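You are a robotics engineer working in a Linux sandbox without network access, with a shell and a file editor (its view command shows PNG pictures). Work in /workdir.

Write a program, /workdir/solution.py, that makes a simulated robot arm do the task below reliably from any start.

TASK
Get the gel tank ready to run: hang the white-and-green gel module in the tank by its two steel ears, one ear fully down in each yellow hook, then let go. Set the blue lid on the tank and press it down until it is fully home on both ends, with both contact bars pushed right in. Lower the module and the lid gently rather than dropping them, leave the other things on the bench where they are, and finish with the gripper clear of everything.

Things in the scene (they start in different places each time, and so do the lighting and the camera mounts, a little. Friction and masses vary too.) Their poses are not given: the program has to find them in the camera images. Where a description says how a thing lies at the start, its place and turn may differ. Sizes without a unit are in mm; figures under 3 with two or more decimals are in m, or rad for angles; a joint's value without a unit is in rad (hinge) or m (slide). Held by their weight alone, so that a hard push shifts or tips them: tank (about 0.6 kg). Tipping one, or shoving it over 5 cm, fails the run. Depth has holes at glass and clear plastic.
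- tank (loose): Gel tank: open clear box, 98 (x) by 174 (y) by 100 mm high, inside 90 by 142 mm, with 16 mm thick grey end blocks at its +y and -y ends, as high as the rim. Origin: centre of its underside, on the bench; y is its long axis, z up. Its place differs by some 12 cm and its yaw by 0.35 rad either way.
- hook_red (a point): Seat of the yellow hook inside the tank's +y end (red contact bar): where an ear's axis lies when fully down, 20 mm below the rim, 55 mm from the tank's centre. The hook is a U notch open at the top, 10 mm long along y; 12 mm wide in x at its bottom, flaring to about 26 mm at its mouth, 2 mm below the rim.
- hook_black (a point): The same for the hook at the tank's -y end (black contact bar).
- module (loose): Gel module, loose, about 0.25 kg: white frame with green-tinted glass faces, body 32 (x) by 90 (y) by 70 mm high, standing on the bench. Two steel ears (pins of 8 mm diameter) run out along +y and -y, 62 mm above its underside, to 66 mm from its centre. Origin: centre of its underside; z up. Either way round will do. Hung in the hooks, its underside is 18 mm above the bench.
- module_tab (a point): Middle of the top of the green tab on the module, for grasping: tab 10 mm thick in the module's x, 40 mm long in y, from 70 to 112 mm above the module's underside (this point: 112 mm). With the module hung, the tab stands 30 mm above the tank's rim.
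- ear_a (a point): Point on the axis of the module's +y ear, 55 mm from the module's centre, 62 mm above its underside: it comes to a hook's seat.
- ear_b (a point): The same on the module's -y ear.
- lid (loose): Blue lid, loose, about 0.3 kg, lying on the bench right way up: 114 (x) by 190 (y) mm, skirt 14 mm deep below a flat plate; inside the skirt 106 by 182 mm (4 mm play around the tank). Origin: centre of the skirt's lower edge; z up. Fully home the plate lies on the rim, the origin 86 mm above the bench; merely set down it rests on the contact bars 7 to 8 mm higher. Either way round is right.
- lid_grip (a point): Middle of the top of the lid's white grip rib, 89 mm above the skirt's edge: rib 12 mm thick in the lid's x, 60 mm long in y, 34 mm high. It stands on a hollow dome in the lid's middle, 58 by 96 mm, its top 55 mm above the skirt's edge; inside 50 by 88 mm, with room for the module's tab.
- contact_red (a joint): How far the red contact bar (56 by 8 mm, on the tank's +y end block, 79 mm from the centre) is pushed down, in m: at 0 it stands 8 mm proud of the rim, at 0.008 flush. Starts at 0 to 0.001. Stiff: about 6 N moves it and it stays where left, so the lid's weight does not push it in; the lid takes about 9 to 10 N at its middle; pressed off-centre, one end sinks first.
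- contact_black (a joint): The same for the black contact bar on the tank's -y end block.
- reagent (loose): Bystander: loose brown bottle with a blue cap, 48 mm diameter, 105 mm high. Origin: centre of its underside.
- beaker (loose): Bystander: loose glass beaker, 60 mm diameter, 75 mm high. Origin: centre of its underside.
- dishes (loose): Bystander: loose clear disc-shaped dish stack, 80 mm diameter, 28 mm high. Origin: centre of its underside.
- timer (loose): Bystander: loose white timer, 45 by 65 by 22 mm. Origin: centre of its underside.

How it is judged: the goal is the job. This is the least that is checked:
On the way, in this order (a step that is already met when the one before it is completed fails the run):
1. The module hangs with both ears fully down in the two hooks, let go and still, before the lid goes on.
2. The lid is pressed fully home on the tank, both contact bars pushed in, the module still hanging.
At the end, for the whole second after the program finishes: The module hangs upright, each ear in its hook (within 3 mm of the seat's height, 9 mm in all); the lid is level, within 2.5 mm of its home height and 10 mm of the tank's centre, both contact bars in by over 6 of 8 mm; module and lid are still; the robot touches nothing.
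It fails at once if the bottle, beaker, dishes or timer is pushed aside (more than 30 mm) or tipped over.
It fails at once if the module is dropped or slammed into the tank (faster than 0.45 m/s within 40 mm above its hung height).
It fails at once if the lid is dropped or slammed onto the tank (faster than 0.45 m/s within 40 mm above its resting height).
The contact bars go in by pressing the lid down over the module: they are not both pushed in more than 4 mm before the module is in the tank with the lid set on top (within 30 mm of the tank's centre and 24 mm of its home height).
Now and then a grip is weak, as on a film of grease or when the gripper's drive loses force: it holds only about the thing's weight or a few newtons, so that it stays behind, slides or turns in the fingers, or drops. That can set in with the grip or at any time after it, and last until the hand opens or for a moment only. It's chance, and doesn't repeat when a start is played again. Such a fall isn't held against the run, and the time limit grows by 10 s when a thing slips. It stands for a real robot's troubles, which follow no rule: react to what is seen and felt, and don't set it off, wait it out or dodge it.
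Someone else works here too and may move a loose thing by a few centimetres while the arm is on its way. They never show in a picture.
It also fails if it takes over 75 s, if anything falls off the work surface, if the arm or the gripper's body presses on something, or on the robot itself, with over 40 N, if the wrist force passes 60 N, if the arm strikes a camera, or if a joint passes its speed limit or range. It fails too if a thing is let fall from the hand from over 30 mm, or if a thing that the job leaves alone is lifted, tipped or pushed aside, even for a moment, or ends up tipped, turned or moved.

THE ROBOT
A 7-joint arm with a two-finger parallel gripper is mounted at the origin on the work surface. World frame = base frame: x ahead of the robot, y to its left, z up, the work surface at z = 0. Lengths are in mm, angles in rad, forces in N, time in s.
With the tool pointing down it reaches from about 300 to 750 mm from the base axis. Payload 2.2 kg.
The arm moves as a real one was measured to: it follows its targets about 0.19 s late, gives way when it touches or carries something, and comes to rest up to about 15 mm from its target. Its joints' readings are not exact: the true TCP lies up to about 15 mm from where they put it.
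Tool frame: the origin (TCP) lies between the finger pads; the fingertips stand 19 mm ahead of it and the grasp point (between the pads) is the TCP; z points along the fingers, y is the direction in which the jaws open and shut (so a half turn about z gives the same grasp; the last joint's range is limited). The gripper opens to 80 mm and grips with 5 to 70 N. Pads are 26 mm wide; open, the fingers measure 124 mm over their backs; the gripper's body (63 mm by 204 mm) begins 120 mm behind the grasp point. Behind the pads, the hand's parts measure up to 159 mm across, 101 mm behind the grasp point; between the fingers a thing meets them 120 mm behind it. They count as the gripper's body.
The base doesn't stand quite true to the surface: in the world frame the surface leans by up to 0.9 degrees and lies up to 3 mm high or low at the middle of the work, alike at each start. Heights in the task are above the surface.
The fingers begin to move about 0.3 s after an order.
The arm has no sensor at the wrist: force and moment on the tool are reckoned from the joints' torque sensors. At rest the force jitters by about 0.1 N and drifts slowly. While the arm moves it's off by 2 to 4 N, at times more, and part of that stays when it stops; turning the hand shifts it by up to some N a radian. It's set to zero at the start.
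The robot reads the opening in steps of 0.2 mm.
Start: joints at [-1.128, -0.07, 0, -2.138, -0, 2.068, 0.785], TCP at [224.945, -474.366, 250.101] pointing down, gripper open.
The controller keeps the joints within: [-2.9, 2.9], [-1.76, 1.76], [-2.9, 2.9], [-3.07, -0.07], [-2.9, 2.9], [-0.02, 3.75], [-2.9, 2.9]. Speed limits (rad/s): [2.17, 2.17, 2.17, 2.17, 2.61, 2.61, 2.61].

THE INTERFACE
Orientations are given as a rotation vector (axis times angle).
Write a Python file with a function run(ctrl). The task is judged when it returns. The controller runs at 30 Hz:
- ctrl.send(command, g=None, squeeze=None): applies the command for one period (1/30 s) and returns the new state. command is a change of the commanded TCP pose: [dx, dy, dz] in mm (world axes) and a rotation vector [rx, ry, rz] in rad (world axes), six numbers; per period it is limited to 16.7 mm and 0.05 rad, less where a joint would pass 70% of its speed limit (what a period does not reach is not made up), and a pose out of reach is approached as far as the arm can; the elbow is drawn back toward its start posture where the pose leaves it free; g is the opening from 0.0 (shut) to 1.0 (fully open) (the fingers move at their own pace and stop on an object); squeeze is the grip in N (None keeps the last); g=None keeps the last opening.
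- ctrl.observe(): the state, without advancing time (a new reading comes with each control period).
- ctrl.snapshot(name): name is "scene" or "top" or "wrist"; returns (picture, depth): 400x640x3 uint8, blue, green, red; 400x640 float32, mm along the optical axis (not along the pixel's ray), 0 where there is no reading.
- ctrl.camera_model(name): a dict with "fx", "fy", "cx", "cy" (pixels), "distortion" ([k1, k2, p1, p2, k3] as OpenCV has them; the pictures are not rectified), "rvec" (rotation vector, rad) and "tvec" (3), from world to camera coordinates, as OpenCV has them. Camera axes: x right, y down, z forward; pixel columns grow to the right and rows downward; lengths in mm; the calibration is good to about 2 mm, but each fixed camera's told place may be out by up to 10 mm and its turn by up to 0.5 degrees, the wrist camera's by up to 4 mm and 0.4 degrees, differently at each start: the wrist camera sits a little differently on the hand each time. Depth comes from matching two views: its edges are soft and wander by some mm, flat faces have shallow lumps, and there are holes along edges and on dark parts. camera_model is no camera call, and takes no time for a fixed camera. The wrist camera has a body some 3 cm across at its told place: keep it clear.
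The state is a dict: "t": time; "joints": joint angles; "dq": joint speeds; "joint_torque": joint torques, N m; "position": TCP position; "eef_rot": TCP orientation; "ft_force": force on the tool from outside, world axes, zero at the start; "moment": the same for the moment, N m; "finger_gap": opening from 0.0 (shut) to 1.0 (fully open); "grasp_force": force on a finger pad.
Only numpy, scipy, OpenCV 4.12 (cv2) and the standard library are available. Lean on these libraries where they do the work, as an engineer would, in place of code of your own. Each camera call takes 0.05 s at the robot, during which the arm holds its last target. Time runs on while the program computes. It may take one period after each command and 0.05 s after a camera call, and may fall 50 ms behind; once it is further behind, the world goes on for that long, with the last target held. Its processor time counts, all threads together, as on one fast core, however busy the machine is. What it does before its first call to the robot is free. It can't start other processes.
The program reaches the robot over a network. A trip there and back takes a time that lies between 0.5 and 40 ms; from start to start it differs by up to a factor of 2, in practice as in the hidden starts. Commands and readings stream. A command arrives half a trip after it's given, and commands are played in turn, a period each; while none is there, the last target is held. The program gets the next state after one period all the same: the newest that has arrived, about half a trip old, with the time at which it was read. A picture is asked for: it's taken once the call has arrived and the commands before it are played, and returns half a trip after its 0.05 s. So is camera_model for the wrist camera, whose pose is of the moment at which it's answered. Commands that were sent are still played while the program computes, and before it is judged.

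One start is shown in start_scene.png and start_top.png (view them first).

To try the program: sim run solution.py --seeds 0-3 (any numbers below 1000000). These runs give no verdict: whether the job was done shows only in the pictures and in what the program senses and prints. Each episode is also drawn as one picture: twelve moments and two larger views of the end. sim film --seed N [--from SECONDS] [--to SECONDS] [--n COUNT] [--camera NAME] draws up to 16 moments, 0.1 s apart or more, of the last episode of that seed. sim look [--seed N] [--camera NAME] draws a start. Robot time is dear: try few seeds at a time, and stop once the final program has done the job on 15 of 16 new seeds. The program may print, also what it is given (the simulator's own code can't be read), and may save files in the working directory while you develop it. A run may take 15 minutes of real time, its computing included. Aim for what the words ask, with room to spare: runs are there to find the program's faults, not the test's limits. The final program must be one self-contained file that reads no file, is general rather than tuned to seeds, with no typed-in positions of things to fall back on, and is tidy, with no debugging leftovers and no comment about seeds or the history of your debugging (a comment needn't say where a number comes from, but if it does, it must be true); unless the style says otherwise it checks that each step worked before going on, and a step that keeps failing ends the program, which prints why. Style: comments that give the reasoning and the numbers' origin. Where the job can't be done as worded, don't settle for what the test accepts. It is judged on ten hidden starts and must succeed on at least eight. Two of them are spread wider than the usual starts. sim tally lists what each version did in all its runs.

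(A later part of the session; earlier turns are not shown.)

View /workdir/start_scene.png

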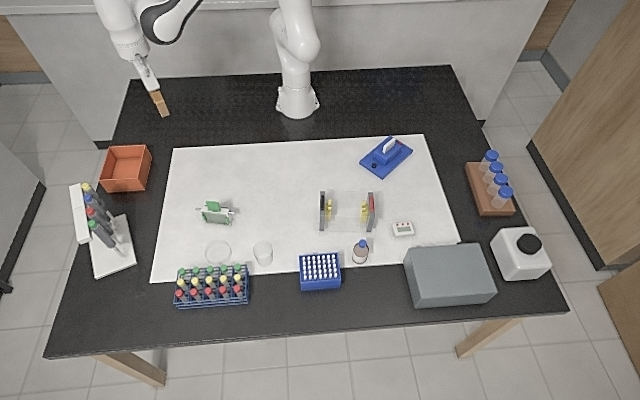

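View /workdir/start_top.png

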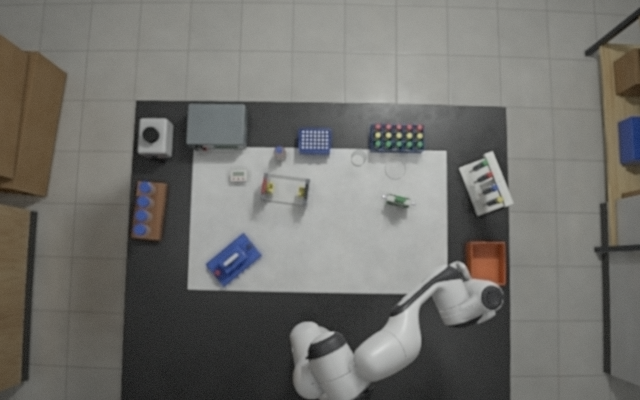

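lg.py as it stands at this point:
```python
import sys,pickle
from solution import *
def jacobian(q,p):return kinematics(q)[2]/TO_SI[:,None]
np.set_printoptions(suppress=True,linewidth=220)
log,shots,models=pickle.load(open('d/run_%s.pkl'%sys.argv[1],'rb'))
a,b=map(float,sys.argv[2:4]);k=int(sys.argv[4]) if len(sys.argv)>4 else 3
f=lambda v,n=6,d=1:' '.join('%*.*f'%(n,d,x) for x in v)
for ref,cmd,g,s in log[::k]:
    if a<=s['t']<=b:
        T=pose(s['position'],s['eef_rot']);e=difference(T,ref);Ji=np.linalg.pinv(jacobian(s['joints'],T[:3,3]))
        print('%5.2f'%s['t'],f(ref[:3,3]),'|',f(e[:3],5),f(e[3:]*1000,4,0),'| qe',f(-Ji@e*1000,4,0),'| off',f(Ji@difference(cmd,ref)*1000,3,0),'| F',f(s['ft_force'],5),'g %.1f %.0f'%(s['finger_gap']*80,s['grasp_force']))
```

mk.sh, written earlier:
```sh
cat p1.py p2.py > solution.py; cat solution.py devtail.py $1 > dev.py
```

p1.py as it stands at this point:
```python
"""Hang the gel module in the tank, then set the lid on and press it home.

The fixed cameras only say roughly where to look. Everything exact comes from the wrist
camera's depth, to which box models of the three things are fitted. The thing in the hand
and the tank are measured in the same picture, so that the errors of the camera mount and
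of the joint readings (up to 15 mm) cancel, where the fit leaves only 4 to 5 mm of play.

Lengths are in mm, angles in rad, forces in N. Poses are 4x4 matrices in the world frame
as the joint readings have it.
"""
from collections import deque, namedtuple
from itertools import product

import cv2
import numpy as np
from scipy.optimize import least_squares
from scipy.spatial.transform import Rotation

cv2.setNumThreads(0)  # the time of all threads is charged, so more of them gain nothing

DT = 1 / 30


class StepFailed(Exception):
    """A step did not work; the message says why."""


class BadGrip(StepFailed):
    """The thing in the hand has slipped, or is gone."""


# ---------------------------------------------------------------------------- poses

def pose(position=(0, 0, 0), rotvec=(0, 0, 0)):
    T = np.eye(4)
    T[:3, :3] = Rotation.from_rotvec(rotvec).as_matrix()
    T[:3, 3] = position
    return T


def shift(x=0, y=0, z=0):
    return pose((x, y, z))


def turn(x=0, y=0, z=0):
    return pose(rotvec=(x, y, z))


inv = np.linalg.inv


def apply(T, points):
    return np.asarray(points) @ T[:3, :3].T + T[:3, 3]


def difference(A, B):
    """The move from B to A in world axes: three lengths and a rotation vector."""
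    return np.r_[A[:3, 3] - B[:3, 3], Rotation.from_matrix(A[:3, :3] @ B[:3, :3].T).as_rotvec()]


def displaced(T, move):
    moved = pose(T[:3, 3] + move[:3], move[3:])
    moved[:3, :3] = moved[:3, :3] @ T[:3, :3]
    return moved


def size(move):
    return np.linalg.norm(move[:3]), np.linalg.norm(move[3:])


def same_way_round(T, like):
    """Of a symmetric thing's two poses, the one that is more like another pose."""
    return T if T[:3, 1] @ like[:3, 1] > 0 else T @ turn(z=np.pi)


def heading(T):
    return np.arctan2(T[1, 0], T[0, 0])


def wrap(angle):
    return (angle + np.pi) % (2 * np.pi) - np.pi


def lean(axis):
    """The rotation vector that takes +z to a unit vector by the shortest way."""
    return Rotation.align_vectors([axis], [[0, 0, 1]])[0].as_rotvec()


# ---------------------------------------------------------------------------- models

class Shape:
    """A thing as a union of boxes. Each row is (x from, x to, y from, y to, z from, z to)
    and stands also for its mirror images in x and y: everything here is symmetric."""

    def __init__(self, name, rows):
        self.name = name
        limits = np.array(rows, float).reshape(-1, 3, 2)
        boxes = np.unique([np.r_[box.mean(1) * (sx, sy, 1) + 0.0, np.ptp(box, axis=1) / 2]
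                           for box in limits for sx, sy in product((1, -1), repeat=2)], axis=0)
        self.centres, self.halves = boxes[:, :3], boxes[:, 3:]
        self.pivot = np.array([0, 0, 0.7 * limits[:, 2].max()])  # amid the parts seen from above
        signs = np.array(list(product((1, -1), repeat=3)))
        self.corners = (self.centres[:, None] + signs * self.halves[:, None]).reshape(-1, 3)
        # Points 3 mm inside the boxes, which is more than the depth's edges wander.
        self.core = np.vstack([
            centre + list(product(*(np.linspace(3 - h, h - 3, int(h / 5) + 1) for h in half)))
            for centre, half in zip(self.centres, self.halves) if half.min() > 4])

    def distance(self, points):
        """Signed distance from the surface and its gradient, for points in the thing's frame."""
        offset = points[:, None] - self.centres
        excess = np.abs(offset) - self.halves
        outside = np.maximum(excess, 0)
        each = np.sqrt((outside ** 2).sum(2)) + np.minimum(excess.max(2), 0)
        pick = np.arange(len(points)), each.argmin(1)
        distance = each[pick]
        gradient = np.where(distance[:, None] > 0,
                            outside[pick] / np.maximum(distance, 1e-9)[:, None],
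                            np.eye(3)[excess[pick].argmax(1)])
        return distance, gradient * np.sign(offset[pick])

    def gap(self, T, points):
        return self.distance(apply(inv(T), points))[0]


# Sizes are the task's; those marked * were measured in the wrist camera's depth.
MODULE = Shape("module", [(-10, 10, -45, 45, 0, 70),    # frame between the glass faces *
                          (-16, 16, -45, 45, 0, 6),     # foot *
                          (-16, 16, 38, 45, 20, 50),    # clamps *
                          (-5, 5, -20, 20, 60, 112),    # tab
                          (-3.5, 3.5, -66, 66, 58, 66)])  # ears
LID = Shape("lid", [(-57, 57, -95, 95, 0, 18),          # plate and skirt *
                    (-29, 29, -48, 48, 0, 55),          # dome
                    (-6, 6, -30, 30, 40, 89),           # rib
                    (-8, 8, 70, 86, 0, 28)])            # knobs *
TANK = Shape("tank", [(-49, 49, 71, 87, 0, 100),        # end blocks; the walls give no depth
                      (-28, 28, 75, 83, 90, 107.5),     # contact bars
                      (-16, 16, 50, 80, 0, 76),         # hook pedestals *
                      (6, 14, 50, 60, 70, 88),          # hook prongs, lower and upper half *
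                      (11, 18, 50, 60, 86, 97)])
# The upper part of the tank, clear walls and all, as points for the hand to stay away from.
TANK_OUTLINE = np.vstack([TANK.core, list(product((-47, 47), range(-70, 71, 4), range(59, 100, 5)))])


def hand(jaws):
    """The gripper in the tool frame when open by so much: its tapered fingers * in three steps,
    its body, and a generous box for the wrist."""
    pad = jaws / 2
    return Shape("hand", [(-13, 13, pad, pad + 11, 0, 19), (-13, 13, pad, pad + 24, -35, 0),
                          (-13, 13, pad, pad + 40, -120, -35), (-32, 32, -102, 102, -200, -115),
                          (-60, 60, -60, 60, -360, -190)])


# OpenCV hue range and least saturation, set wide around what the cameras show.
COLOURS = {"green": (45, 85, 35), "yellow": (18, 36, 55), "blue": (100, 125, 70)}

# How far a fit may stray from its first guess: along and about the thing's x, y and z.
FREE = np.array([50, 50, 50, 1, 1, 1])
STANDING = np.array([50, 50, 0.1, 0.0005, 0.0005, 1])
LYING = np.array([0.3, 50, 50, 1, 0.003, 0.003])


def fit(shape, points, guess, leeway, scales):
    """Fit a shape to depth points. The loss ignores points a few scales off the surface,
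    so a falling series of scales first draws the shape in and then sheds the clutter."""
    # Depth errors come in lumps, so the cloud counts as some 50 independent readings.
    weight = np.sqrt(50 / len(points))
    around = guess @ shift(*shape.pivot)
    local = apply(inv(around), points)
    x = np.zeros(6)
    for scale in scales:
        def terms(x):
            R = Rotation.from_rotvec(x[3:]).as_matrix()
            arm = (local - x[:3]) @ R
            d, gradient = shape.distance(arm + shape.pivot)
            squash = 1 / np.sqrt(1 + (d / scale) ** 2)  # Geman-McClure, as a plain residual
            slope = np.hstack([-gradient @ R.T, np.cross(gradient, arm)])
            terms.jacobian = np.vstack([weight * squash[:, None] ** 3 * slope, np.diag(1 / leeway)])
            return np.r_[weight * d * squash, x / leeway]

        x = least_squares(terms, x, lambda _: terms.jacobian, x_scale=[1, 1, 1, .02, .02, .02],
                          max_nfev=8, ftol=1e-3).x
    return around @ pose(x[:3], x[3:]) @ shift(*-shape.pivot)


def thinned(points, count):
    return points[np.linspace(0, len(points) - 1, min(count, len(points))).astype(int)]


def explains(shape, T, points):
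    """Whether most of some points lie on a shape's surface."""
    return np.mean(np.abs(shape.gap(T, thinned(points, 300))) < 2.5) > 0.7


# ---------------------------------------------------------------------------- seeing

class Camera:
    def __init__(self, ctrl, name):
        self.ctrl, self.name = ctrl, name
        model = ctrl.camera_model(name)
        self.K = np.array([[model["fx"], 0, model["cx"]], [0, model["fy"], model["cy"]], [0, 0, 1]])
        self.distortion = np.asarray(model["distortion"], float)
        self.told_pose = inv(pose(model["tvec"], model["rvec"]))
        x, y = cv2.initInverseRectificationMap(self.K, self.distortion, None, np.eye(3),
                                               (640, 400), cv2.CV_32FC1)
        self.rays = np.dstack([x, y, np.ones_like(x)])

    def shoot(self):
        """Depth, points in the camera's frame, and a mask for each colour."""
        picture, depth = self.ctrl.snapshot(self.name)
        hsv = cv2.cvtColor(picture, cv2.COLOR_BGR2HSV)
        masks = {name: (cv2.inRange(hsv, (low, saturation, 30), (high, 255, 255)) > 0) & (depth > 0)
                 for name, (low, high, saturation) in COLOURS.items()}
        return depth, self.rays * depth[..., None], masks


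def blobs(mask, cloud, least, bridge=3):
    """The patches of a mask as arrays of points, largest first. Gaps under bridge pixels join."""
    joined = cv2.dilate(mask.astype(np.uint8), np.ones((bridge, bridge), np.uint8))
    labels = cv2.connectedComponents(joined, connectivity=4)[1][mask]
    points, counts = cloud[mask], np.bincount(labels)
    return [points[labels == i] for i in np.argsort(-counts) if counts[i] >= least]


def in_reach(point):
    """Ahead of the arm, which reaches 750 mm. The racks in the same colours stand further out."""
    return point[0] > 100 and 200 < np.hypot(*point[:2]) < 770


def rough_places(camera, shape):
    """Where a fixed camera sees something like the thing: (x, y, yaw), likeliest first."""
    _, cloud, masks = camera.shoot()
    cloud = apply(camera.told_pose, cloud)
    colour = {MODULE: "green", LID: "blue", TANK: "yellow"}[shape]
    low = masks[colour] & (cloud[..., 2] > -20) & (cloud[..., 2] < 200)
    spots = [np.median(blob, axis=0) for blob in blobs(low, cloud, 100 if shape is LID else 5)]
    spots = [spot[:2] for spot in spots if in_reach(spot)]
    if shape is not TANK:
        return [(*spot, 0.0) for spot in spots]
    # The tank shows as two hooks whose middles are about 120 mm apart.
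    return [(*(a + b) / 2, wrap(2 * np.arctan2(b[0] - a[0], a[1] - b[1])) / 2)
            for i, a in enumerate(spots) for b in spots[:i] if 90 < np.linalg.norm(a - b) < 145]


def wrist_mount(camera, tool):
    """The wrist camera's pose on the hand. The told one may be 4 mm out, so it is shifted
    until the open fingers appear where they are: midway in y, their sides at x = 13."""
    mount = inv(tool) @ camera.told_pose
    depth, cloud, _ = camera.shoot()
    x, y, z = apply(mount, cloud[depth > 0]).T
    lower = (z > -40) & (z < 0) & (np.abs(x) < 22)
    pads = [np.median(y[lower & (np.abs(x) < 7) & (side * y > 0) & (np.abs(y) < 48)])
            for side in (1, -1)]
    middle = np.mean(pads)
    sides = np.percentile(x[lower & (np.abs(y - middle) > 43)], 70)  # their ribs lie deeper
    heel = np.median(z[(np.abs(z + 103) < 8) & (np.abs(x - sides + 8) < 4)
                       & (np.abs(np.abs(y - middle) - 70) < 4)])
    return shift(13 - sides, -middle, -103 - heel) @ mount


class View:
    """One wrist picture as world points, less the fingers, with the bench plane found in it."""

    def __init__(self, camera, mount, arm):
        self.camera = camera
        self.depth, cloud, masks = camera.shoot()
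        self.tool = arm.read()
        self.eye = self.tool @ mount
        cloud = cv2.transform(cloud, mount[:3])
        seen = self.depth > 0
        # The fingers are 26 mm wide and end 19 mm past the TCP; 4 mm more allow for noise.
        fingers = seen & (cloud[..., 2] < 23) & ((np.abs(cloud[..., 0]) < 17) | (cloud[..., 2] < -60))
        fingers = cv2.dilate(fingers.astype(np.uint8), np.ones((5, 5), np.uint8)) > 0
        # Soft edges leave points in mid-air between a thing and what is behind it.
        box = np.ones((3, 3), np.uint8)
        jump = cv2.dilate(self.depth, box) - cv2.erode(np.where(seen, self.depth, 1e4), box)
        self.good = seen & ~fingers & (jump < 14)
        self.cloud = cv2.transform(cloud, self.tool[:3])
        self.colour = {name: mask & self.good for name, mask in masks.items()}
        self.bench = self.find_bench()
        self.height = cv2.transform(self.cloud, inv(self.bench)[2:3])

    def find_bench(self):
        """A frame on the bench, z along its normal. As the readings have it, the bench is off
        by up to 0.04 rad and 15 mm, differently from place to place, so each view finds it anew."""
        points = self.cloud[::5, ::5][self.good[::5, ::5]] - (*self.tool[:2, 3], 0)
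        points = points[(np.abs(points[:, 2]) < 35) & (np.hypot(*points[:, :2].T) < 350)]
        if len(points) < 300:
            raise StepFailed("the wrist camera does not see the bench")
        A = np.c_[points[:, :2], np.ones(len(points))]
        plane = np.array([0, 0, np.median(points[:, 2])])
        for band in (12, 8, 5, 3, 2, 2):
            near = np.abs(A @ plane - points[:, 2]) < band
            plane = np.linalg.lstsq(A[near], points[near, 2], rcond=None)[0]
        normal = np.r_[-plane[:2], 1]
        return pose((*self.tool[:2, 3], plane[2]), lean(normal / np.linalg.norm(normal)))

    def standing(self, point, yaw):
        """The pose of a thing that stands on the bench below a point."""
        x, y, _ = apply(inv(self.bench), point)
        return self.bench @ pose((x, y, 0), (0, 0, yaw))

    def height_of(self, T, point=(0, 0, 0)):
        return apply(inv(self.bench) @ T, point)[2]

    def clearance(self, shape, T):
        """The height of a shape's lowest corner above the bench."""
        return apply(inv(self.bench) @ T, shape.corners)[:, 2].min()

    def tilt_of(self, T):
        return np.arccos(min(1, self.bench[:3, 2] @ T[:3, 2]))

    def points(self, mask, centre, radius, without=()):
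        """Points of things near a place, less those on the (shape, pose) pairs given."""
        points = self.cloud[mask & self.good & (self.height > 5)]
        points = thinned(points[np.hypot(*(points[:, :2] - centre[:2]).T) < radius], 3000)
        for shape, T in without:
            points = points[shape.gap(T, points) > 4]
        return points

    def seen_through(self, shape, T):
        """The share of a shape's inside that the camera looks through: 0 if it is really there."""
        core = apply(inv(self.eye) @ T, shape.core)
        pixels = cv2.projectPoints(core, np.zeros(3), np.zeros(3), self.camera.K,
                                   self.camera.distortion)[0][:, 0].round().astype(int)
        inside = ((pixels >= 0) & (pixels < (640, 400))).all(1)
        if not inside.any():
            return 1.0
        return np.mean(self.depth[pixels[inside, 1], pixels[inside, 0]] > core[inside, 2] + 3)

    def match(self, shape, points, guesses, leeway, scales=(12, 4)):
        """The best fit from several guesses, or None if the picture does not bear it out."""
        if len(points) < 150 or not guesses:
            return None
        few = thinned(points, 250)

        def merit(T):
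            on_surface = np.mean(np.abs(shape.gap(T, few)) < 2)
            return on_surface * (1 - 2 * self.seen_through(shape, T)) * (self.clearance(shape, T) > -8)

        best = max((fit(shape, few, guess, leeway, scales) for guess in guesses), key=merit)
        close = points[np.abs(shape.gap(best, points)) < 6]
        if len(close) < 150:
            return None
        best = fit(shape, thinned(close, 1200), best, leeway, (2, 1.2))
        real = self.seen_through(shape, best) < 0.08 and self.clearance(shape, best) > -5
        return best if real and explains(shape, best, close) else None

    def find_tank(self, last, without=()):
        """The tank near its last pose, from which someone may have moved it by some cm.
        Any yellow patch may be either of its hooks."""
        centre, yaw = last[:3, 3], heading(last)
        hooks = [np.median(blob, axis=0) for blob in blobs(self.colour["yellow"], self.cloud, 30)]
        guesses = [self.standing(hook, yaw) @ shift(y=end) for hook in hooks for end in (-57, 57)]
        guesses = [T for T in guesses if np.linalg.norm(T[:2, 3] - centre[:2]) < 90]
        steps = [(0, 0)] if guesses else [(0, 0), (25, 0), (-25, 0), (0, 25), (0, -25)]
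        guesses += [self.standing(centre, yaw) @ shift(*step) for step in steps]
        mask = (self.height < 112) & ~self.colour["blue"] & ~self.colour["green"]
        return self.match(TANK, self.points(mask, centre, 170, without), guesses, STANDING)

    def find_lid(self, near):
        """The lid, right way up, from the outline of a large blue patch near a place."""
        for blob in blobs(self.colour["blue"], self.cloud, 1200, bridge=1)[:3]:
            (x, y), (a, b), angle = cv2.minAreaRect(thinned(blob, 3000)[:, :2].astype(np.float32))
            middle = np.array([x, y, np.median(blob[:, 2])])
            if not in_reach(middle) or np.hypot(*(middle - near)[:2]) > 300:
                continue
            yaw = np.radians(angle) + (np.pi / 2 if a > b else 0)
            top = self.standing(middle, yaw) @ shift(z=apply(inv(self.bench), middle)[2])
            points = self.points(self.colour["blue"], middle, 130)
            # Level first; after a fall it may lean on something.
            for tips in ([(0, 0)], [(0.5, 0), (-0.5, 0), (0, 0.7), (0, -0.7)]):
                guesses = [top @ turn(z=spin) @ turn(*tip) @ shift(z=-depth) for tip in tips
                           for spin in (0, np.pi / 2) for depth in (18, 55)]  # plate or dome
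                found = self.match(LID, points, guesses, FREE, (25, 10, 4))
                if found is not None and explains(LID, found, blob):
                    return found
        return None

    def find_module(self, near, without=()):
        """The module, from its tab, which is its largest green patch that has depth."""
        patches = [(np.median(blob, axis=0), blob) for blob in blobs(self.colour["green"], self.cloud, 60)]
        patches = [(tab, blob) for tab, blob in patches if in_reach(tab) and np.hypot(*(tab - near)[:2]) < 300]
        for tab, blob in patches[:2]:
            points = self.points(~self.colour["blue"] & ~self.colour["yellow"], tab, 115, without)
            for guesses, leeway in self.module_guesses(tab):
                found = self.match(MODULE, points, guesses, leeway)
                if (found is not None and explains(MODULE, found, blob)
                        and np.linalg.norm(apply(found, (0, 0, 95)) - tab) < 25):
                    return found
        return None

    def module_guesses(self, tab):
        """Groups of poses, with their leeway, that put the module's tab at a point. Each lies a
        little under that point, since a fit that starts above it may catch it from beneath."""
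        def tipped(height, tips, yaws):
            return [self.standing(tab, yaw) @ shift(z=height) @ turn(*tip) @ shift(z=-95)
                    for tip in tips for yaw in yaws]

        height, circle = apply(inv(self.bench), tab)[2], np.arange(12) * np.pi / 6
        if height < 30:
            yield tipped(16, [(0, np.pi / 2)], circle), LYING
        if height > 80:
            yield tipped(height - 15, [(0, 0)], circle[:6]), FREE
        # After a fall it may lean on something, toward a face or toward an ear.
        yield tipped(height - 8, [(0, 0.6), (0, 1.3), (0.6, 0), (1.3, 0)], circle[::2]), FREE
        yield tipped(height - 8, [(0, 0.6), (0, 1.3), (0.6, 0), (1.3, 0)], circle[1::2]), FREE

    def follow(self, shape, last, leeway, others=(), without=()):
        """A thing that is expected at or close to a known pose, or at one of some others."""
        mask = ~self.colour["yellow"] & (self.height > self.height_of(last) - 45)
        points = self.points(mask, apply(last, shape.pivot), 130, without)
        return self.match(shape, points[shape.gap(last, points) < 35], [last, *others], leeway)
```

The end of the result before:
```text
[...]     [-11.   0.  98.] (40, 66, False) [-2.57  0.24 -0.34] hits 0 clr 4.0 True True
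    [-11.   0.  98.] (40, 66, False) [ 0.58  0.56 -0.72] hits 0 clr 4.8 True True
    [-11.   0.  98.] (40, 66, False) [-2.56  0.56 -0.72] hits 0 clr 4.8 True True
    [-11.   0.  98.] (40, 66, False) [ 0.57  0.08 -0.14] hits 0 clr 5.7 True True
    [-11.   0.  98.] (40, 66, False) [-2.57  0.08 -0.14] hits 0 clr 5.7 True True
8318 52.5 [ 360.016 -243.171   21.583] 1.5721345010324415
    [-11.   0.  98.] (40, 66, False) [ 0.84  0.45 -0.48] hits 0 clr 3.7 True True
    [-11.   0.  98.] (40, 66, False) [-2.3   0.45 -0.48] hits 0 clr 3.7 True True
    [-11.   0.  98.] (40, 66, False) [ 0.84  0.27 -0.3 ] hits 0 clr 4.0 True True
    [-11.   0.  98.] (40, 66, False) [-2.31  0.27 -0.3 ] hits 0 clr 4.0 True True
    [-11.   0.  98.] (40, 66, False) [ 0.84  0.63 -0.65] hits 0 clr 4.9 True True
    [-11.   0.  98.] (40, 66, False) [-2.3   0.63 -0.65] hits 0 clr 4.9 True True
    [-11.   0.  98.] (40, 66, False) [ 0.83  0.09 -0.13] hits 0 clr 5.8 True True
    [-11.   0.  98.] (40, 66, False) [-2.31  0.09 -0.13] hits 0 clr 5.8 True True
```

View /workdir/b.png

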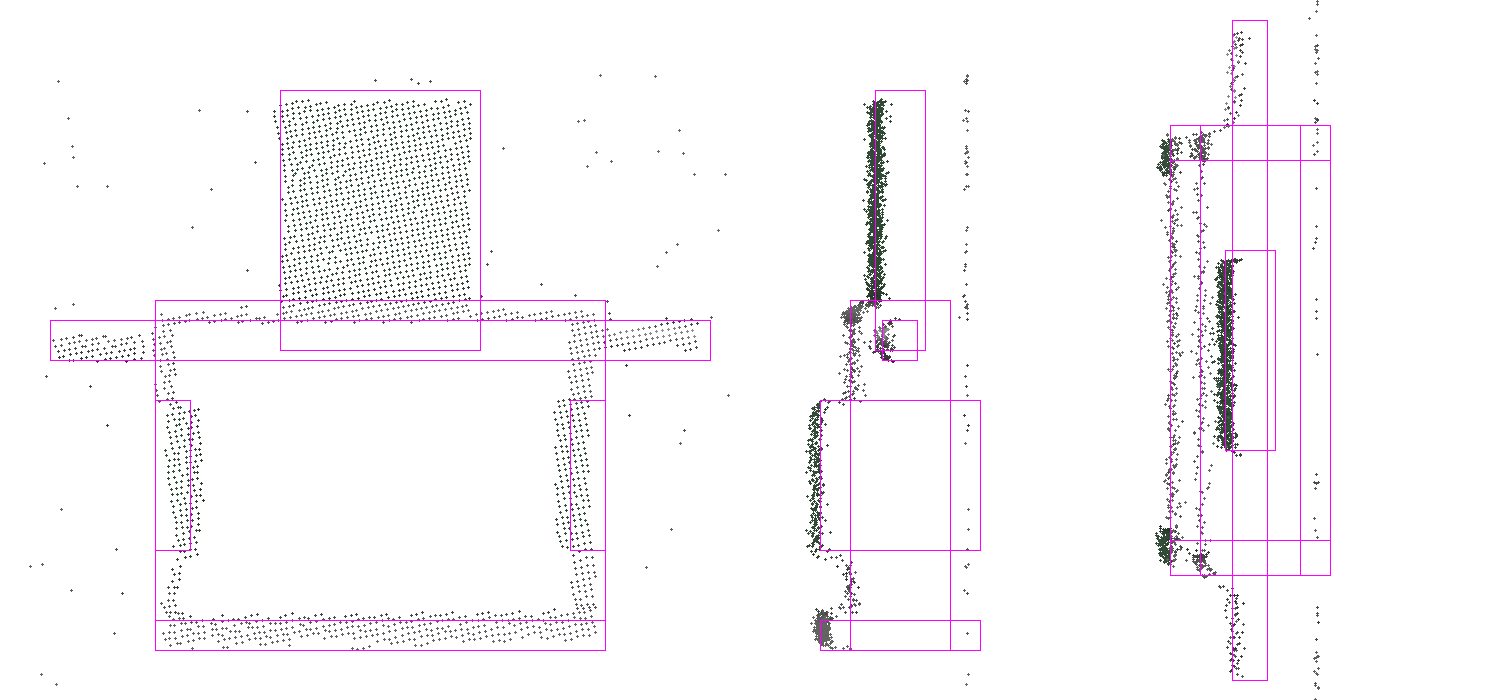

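```bash
cd /workdir; sed -i 's/(-16, 16, 38, 45, 20, 50)/(-17, 17, 35, 44, 20, 50)/; s/(-16, 16, -45, 45, 0, 6)/(-16, 16, -45, 45, 0, 8)/' p1.py; sh mk.sh h.py; sim run dev.py --seeds 2,9,10 | grep -v -e 'hangs False' -e 'is_home False' | cut -c1-170
```

```text
seed 2: stopped at 75.00 s: out of time (75.0 s, 1.72 s of it while the program computed)
  peaks (forces smoothed over 0.04 s; joint_speed as a share of its limit): {'wrist_N': 5.8, 'joint_speed': 0.73}; upsets: ['module was moved 19 mm at 4.5 s']
  printed:
      5.0 search [498.7 394.    3.3] [ 0.    -0.039 -0.405] h-0.4 tilt0.006
      5.0 choose_grip [ 0.  0. 97.] [2.221 2.221 0.   ] (10, 56, True)
      9.7 pick gap 7.8 [-0.   0.1  0.4] [ 0. -0.  0.]
    TEST DROP 11.5667
    12.5 s, module: the load fell out of the fingers
      14.9 search [466.2 255.7  13.9] [ 2.22   0.011 -2.165] h15.5 tilt1.571
      14.9 choose_grip [-11.   0.  98.] [ 2.829 -0.     1.366] (40, 66, False)
      22.4 pick gap 37.1 [ 1. -0. -0.] [-0.    -0.004 -0.   ]
    24.4 s, module: there is no way to stand the module up from this grip
      28.9 set_down 
      32.0 search [468.7 246.7  20. ] [-2.25   0.033  2.183] h15.6 tilt1.571
      32.0 choose_grip [-11.   0.  98.] [ 2.829 -0.     1.366] (40, 66, False)
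      40.4 pick gap 37.1 [-0.6  0.  -1.2] [0.    0.005 0.   ]
      47.6 set_down 
      48.9 search [505.4 391.6   3.2] [ 0.007 -0.039 -0.955] h-0.3 tilt0.005
      48.9 choose_grip [ 0.  0. 97.] [ 2.221 -2.221 -0.   ] (10, 56, True)
      56.0 pick gap 7.8 [-0.  -0.5 -0.2] [-0.001  0.     0.   ]
      61.2 measure [  6.   -3.6 132.2] [-0.008 -0.002 -0.003] hand [-0.7 -0.1 -0. ] [ 0.002 -0.    -0.   ]
      62.9 measure [ -1.    1.5 112.5] [-0.002  0.001  0.003] hand [-0.5 -0.2 -0. ] [ 0.002  0.    -0.   ]
      64.8 measure [-0.8  1.  46.3] [-0.     0.001 -0.011] hand [-0.4 -0.1  0.1] [ 0.002 -0.    -0.   ]
      66.0 measure [-2.1  1.9 17.8] [ 0.003 -0.001  0.003] hand [-0.6 -0.1  0.2] [ 0.002 -0.    -0.   ]
      69.0 search [614.4   3.6  23.7] [-0.018 -0.022 -0.3  ] h17.6 tilt0.006
      69.0 hangs True [[2.3, 52.4, 79.9], [1.9, -57.6, 79.4]]
      70.6 search [ 488.7 -261.6    6.5] [-0.024  0.041  2.832] h-0.5 tilt0.001
      70.6 choose_grip [ 0.  0. 80.] [-2.002  2.002  0.406] (12, 56, True)
    log 5621
seed 9: ran (83.08 s, 2.54 s of it while the program computed)
  peaks (forces smoothed over 0.04 s; joint_speed as a share of its limit): {'wrist_N': 18.51, 'joint_speed': 0.72}; upsets: ['module was moved 22 mm at 3.3 s']
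  printed:
      4.0 search [ 413.9 -341.6    7.5] [-0.028 -0.01   0.361] h-0.5 tilt0.009
      4.0 choose_grip [ 0.  0. 97.] [2.221 2.221 0.   ] (10, 56, True)
      7.5 pick gap 7.8 [ 0.   1.7 -0.6] [ 0.003 -0.     0.   ]
    TEST DROP 9.3917
    10.3 s, module: the load fell out of the fingers
      12.8 search [ 521.7 -163.5   22.2] [-1.388  1.116  1.336] h15.6 tilt1.570
      12.8 choose_grip [-11.   0.  98.] [ 2.829 -0.     1.366] (40, 66, False)
      18.6 pick gap 37.1 [-0.2  0.   0.8] [0.    0.003 0.   ]
    19.3 s, module: the module slipped by 3 mm and 0.12 rad
      21.8 set_down 
      23.1 search [ 521.1 -163.5   22.3] [-1.388  1.113  1.34 ] h15.5 tilt1.571
      23.1 choose_grip [-11.   0.  98.] [ 2.829 -0.     1.366] (40, 66, False)
      28.5 pick gap 34.4 [ 0.3 -0.   0.5] [0.    0.004 0.   ]
      35.9 set_down 
      37.0 search [ 419.2 -349.     7.2] [-0.025  0.02   1.898] h-0.5 tilt0.004
      37.0 choose_grip [ 0.  0. 97.] [ 2.221 -2.221 -0.   ] (10, 56, True)
      41.7 pick gap 7.8 [-0. -1. -0.] [-0.001  0.     0.   ]
      45.4 measure [  1.9  -2.2 126.2] [-0.016 -0.011 -0.008] hand [-0.3 -1.   0. ] [-0.003 -0.     0.   ]
      46.6 measure [  1.6   2.6 112. ] [ 0.003 -0.006  0.009] hand [-0.3 -0.9  0.2] [-0.001 -0.     0.   ]
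      47.6 measure [ -0.1  -0.3 111.8] [-0.001  0.001 -0.006] hand [-0.2 -0.9  0.1] [-0.002 -0.     0.   ]
      49.0 measure [ 2.2  1.5 45.8] [ 0.    -0.003 -0.023] hand [-0.2 -0.9  0.2] [-0. -0.  0.]
      49.7 measure [-0.4  0.7 47.1] [ 0.     0.001 -0.002] hand [-0.3 -0.9  0.2] [-0.001 -0.001  0.   ]
      52.0 measure [-1.3  1.1 17.7] [0.005 0.001 0.009] hand [-0.2 -0.4  0.3] [ 0.004 -0.001  0.   ]
      54.5 search [ 653.  -123.3   25. ] [-0.027 -0.013  0.183] h17.6 tilt0.002
      54.5 hangs True [[2.4, 54.6, 79.7], [2.2, -55.4, 79.5]]
      56.8 search [491.6 261.8   3.3] [-0.039  0.002  2.451] h-0.5 tilt0.001
      56.8 choose_grip [ 0.  0. 80.] [-2.002  2.002  0.406] (12, 56, True)
      61.8 pick gap 9.4 [-0.  -0.3 -0. ] [-0.001  0.     0.   ]
    62.5 s, lid: the lid slipped by 21 mm and 0.01 rad
      64.4 set_down 
      65.7 search [489.8 261.6   3.6] [-0.038  0.001  2.453] h-0.5 tilt0.001
      65.7 choose_grip [ 0.  0. 80.] [-2.002  2.002  0.406] (12, 56, True)
      70.2 pick gap 9.4 [ 0.   0.8 -0.5] [ 0.002 -0.    -0.   ]
      74.1 measure [  2.5   2.5 147.6] [-0.005 -0.009 -0.026] hand [-0.6  0.6 -0.5] [ 0.001 -0.001 -0.   ]
      75.5 measure [ -1.4   0.  108.4] [0.002 0.    0.003] hand [-0.   0.6 -0.5] [ 0.    -0.001 -0.001]
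      76.5 measure [-1.4 -0.1 93.4] [-0.003 -0.001  0.   ] hand [-0.3  0.4 -0.6] [-0.002 -0.001 -0.001]
      81.7 search [ 650.6 -123.5   93. ] [-0.028 -0.013  0.173] h85.6 tilt0.001
      81.7 is_home True [85.7, 85.5]
    Done: the module was seen hanging, and the lid is seen home at both ends.
    log 8318
seed 10: stopped at 85.00 s: out of time (85.0 s, 2.03 s of it while the program computed)
  peaks (forces smoothed over 0.04 s; joint_speed as a share of its limit): {'wrist_N': 7.06, 'joint_speed': 0.7}
  printed:
      5.1 search [512.4 412.5   3.1] [-0.011 -0.036  0.551] h-0.4 tilt0.016
      5.1 choose_grip [ 0.  0. 97.] [2.221 2.221 0.   ] (10, 56, True)
      9.9 pick gap 7.8 [ 0.   1.6 -0.1] [ 0.003 -0.     0.   ]
    TEST DROP 11.6833
    12.6 s, module: the load fell out of the fingers
      15.1 search [577.3 263.6  44.1] [-0.04   1.731 -2.53 ] h41.6 tilt1.223
      15.1 choose_grip [  0.   0. 100.] [-1.941  1.941  0.496] (10, 30, False)
      20.6 pick gap 7.8 [-0.  -0.3 -0.6] [ 0.001 -0.    -0.   ]
    21.4 s, module: the module slipped by 19 mm and 0.03 rad
      23.3 set_down 
      24.8 search [576.4 265.5  46.1] [1.206 0.038 0.082] h41.5 tilt1.225
      24.8 choose_grip [  0.   0. 100.] [ 1.941  1.941 -0.496] (10, 30, False)
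      30.2 pick gap 7.5 [ 0.   1.1 -0.9] [ 0. -0.  0.]
    35.5 s, module: the hand bumped into something
      41.3 set_down 
      42.4 search [576.7 266.4  46.7] [1.206 0.045 0.103] h41.7 tilt1.225
      42.4 choose_grip [  0.   0. 100.] [ 1.941  1.941 -0.496] (10, 30, False)
      47.8 pick gap 7.5 [ 0.   1.6 -1.3] [ 0.002 -0.     0.   ]
      54.5 set_down 
      55.6 search [514.5 409.8   3.8] [-0.01  -0.004 -0.001] h-0.4 tilt0.022
      55.6 choose_grip [ 0.  0. 97.] [2.221 2.221 0.   ] (10, 56, True)
      60.1 pick gap 7.8 [0.  1.1 0.3] [ 0.002 -0.     0.   ]
      64.0 measure [ -1.9   4.7 135.3] [ 0.005 -0.006  0.003] hand [-0.   1.4  0.4] [ 0.001  0.    -0.   ]
      65.3 measure [  0.9   0.3 111.3] [-0.001 -0.001  0.002] hand [0.  1.5 0.3] [0.003 0.    0.   ]
      66.8 measure [ 0.  -1.6 46. ] [-0.005  0.    -0.015] hand [0.1 1.3 0.4] [0.002 0.    0.   ]
      68.0 measure [ 2.3  0.7 17.8] [-0.003 -0.002  0.007] hand [0.4 1.2 0.4] [ 0.001  0.    -0.   ]
      70.6 search [581.5  -8.   23.5] [-0.023 -0.036 -0.253] h17.5 tilt0.018
      70.6 hangs True [[1.8, 55.6, 79.8], [1.6, -54.4, 79.4]]
      72.8 search [ 433.7 -422.8    8.9] [-0.004  0.047  2.813] h-0.4 tilt0.003
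      72.8 choose_grip [ 0.  0. 80.] [-2.002  2.002  0.406] (12, 56, True)
      76.9 pick gap 9.4 [-0.  -2.6 -0.7] [-0.004  0.     0.   ]
      81.2 measure [  2.8   4.8 144.7] [ 0.012 -0.012 -0.009] hand [ 0.6 -2.5 -1. ] [-0.003 -0.002  0.   ]
      83.1 measure [ -0.4  -0.1 108.4] [ 0.003  0.001 -0.001] hand [ 0.5 -2.5 -1. ] [-0.002 -0.003  0.   ]
      84.3 measure [-0.3  0.8 93.1] [0.002 0.    0.001] hand [ 0.2 -2.5 -1. ] [-0.003 -0.002  0.   ]
    log 8948
seed 2 drawn, picture: /workdir/pics/film_25_2.png
seed 9 drawn, picture: /workdir/pics/film_25_9.png
seed 10 drawn, picture: /workdir/pics/film_25_10.png
3 run
```

```bash
cd /workdir; python3 lg.py 8318 61.2 63 3 | cut -c1-50,138-; echo; python3 lg.py 8948 20.2 21.8 3| cut -c1-50,138-; echo;  python3 lg.py 8318 18.2 19.8 4| cut -c1-50,138-; echo; python3 lg.py 8948 33.5 36 4| cut -c1-72,138-; python3 - <<'E'
import pickle,glob,numpy as np
for f in glob.glob('d/run_*.pkl'):
    log=pickle.load(open(f,'rb'))[0];u=np.zeros(3);m=[]
    for *_,s in log:
        u=u+.04*(s['ft_force']-u);m.append((np.linalg.norm(s['ft_force']-u) if s['ft_force'][2]-u[2]<4 or s['position'][2]>190 else 0,s['t'],np.linalg.norm(s['ft_force'])))
    m=np.array(m);print(f,m[m[:,0].argmax()].round(1),m[:,2].max().round(1))
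E
sim tally
```

```text
61.29  486.2  263.6   82.9 |   0.3  -0.1   0.2   - F  -4.1   3.1  -2.1 g 40.5 0
61.39  486.2  263.6   82.9 |   0.8  -0.9   0.3   - F  -3.8   2.6  -1.9 g 30.4 0
61.49  486.2  263.6   82.9 |   0.3  -0.6   0.1   - F  -4.0   2.7  -2.1 g 20.5 0
61.59  486.2  263.6   82.9 |  -0.3   0.2   0.0   - F  -3.8   3.4  -2.7 g 10.7 22
61.69  486.2  263.6   82.9 |  -0.1   0.0   0.1   - F  -3.4   3.4  -3.3 g 9.4 50
61.79  486.2  263.6   83.4 |   0.0  -0.2  -0.4   - F  -3.3   2.8  -3.2 g 10.7 21
61.89  486.2  263.6   89.2 |  -0.0  -0.2  -6.2   - F  -2.5   2.6  -3.1 g 11.1 16
61.99  486.2  263.6   97.0 |   0.1  -0.1 -13.0     F  -3.0   2.5  -4.3 g 10.9 15
62.09  486.2  263.6  100.9 |   0.1  -0.1 -12.8     F  -3.1   2.9  -4.8 g 10.9 15
62.19  486.2  263.6  100.9 |   0.1  -0.0  -5.7     F  -3.5   3.4  -3.5 g 10.5 15
62.29  486.2  263.6  100.9 |   0.4   0.3   0.5     F  -3.6   3.8  -4.2 g 9.6 15
62.39  486.2  263.6  100.9 |   1.4   0.3   2.8     F  -3.2   4.7  -4.6 g 9.2 15
62.58  486.1  264.2  100.3 |   1.6  -0.4   3.6     F  -3.3   2.9  -4.0 g 9.2 15
62.67  486.0  264.9   99.6 |   1.6  -1.0   4.2   - F  -3.2   3.3  -3.7 g 9.2 15
62.77  486.0  264.9   99.6 |   1.4  -0.9   4.1   - F  -3.0   3.0  -2.6 g 9.2 15
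62.88  486.0  264.9   99.6 |   1.4  -0.9   4.0   - F  -3.0   3.1  -2.0 g 9.2 15
62.98  486.0  264.9   99.6 |   1.3  -0.9   4.0   - F  -2.9   3.0  -1.8 g 9.2 15

20.29  578.7  170.7   77.7 |   0.7   0.7   0.5     F   2.9  -0.4  -0.1 g 18.5 0
20.39  578.7  170.7   77.7 |   1.0  -0.1   0.6     F   3.7  -0.4  -0.3 g 8.8 24
20.49  578.7  170.7   77.7 |   0.9  -0.2   0.5     F   3.0  -0.6   0.8 g 7.8 50
20.59  578.7  170.7   78.2 |   0.9  -0.2   0.0     F   2.9  -0.5   0.7 g 8.0 37
20.69  578.7  170.7   84.0 |   0.7  -0.1  -5.9     F   2.8  -0.8   0.7 g 9.6 7
20.79  578.7  170.7   91.8 |   1.1   0.5 -12.3     F   2.6  -0.7  -1.7 g 9.6 7
20.89  578.7  170.7   95.7 |   1.1   1.1 -11.8     F   3.2  -1.0  -2.2 g 9.6 7
20.99  578.7  170.7   95.7 |   1.3   1.0  -4.8     F   2.8  -0.5  -1.3 g 9.4 7
21.09  578.7  170.7   95.7 |   2.1   0.7   1.3     F   1.9  -0.5  -0.9 g 9.4 7
21.19  578.7  170.7   95.7 |   2.5   0.7   3.4     F   2.8  -0.8  -0.3 g 9.2 7
21.39  578.8  170.6   95.5 |   1.5   0.2   3.0     F   3.0  -0.7  -1.4 g 9.2 7
21.49  579.5  169.6   93.9 |   0.2   0.7   4.2  -1 F   3.3  -0.9  -1.7 g 9.2 7
21.59  580.1  168.9   92.8 |  -0.5   1.3   5.1  -2 F   3.3  -1.3  -0.5 g 9.2 7
21.69  580.1  168.9   92.8 |  -0.4   1.4   4.5  -1 F   3.1  -0.7  -0.4 g 9.2 7
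21.79  580.1  168.9   92.8 |  -0.8   0.3   3.0   - F   3.1  -1.2   0.1 g 9.2 7

18.30  503.3  -57.9   31.7 |   0.6  -0.7   0.3   - F  -5.7   1.9  -1.8 g 50.3 0
18.43  503.3  -57.9   31.7 |   0.0   0.6  -0.0   - F  -7.0   1.8  -0.7 g 37.3 32
18.57  503.3  -57.9   31.7 |   0.3   0.1  -0.0   - F  -6.0   2.6  -1.0 g 37.1 50
18.70  503.3  -57.9   38.0 |   0.1  -0.6  -6.2   - F  -5.3   1.7  -4.3 g 35.9 35
18.83  503.3  -57.9   47.8 |   0.1  -0.5 -14.2   - F  -5.4   1.6  -4.5 g 35.9 35
18.97  503.3  -57.9   49.7 |   0.5  -1.0  -8.8     F  -5.8   1.3  -4.4 g 34.6 50
19.10  503.3  -57.9   49.7 |   1.7   0.4  -1.7     F  -5.6   0.8  -4.6 g 34.4 50
19.23  503.3  -57.9   49.7 |   1.9   1.4   0.2     F  -4.6   1.3  -5.6 g 34.4 50
19.45  503.2  -57.6   46.9 |   0.7   0.6   2.4   2 F  -4.7   1.8  -5.2 g 34.4 50
19.58  503.0  -57.0   40.5 |  -0.2  -1.4   8.3   5 F  -5.1   1.2  -4.7 g 34.4 50
19.72  502.7  -56.2   33.4 |  -1.6  -2.5  12.4   6 F  -5.6   1.6  -4.5 g 34.4 50

33.59  508.8  411.9  233.8 |   1.8 -10.8   1.9   28   16    9 | qe   33  F   4.3  -1.8  -1.6 g 7.5 50
33.73  508.8  411.9  223.0 |  -2.8   1.9   8.0    6    4    9 | qe   -1  F   4.9  -0.0  -2.1 g 7.5 50
33.86  508.8  411.9  204.6 |  -3.4   1.9  22.7   -1    2   10 | qe   -9  F   3.2  -3.0  -0.3 g 7.5 50
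33.99  508.8  411.9  182.3 |   0.4  -0.4  35.6    2   -2    5 | qe   -6  F   3.8  -2.6   0.2 g 7.5 50
34.12  508.8  411.9  159.5 |   1.8  -1.2  39.2    7   -1    2 | qe   -1  F   2.9  -2.4   0.2 g 7.5 50
34.26  508.8  411.9  139.8 |   3.0  -2.4  35.3    1   -4    3 | qe   -1  F   4.1  -3.3  -1.3 g 7.5 50
34.39  508.8  411.9  126.7 |   2.1  -1.9  24.5   -2   -5    4 | qe   -2  F   2.7  -3.1  -1.5 g 7.5 50
34.52  508.8  411.9  123.4 |   0.5  -0.8   8.2    2    2    2 | qe    2  F   2.5  -2.6  -2.7 g 7.5 50
34.66  508.8  411.9  123.4 |   2.4  -4.1  -0.6  -10   -2    1 | qe    0  F   3.8  -2.2  -2.6 g 7.5 50
34.79  508.8  411.9  122.7 |   0.7  -3.2  -0.4   -8    1   -3 | qe    0  F   3.5  -2.1  -0.9 g 7.5 50
34.92  508.8  411.9  118.2 |   0.1  -0.0   4.5    1    1   -3 | qe    1  F   2.8  -1.6  -0.6 g 7.5 50
35.06  508.8  411.9  111.4 |   2.2   0.6  11.3    0   -9    1 | qe   -3  F   3.1  -3.3  -0.6 g 7.5 50
35.19  508.8  411.9  104.5 |   0.4   2.3  13.6    8   -5   -2 | qe   -1  F   3.1  -2.7  -0.0 g 7.5 50
35.33  508.8  411.9  100.0 |   1.0   1.4  11.5    7   -4   -2 | qe    0  F   2.5  -2.6  -1.0 g 7.5 50
35.46  508.8  411.9   99.4 |   2.4  -0.3   5.5    0   -8    1 | qe   -1  F   1.4   2.1  13.3 g 7.5 50
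35.59  511.1  411.6  114.8 |  -0.4   0.8  -9.9    2    1   -1 | qe    1  F   3.6  -2.7   2.5 g 7.5 50
35.73  511.1  411.6  139.4 |   1.7  -0.7 -32.3   -0   -3    1 | qe    3  F   3.7  -2.4  -2.5 g 7.5 50
35.86  511.1  411.6  170.9 |   1.8  -1.0 -52.4   -4   -2    1 | qe    4  F   3.3  -3.1  -2.7 g 7.5 50
35.99  511.1  411.6  201.4 |   0.6   0.1 -56.8   -4    1   -2 | qe    4  F   3.5  -2.5  -2.8 g 7.5 50
d/run_8948.pkl [ 4.6 12.8  6.9] 13.5
d/run_5497.pkl [10.8 38.1  3.1] 20.1
d/run_8318.pkl [ 8.7 78.7  5.6] 20.0
d/run_9983.pkl [10.1 34.2 12.2] 23.6
d/run_7546.pkl [10.1 34.   5.6] 26.0
d/run_8508.pkl [ 8.7 38.4  9.4] 20.7
d/run_4695.pkl [ 8.7 34.3 10.5] 23.6
d/run_5593.pkl [12.  34.7  4.1] 18.8
d/run_8800.pkl [10.2 36.8  8.2] 22.1
d/run_5621.pkl [ 4.5 25.2  0.8] 11.6
version 1, cap.py: 6 runs, on seeds 0-5; peak wrist force 0 N, highest fall 0 mm, largest shift of a thing to be left alone 0 mm
version 2, ex.py: 1 runs, on seeds 1; peak wrist force 1 N, highest fall 0 mm, largest shift of a thing to be left alone 0 mm
version 3, dev.py: 1 runs, on seeds 1; peak wrist force 14 N, highest fall 0 mm, largest shift of a thing to be left alone 0 mm
version 4, dev.py: 1 runs, on seeds 1; peak wrist force 5 N, highest fall 6 mm, largest shift of a thing to be left alone 0 mm
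version 5, dev.py: 2 runs, on seeds 1-2; peak wrist force 20 N, highest fall 0 mm, largest shift of a thing to be left alone 0 mm
version 6, dev.py: 6 runs, on seeds 3-8; peak wrist force 21 N, highest fall 0 mm, largest shift of a thing to be left alone 0 mm
version 7, dev.py: 2 runs, on seeds 2,5; peak wrist force 5 N, highest fall 109 mm, largest shift of a thing to be left alone 0 mm
version 8, dev.py: 3 runs, on seeds 2,5,9; peak wrist force 20 N, highest fall 106 mm, largest shift of a thing to be left alone 0 mm
version 9, dev.py: 3 runs, on seeds 2,9-10; peak wrist force 18 N, highest fall 101 mm, largest shift of a thing to be left alone 0 mm
The program as it stands hasn't run.
```

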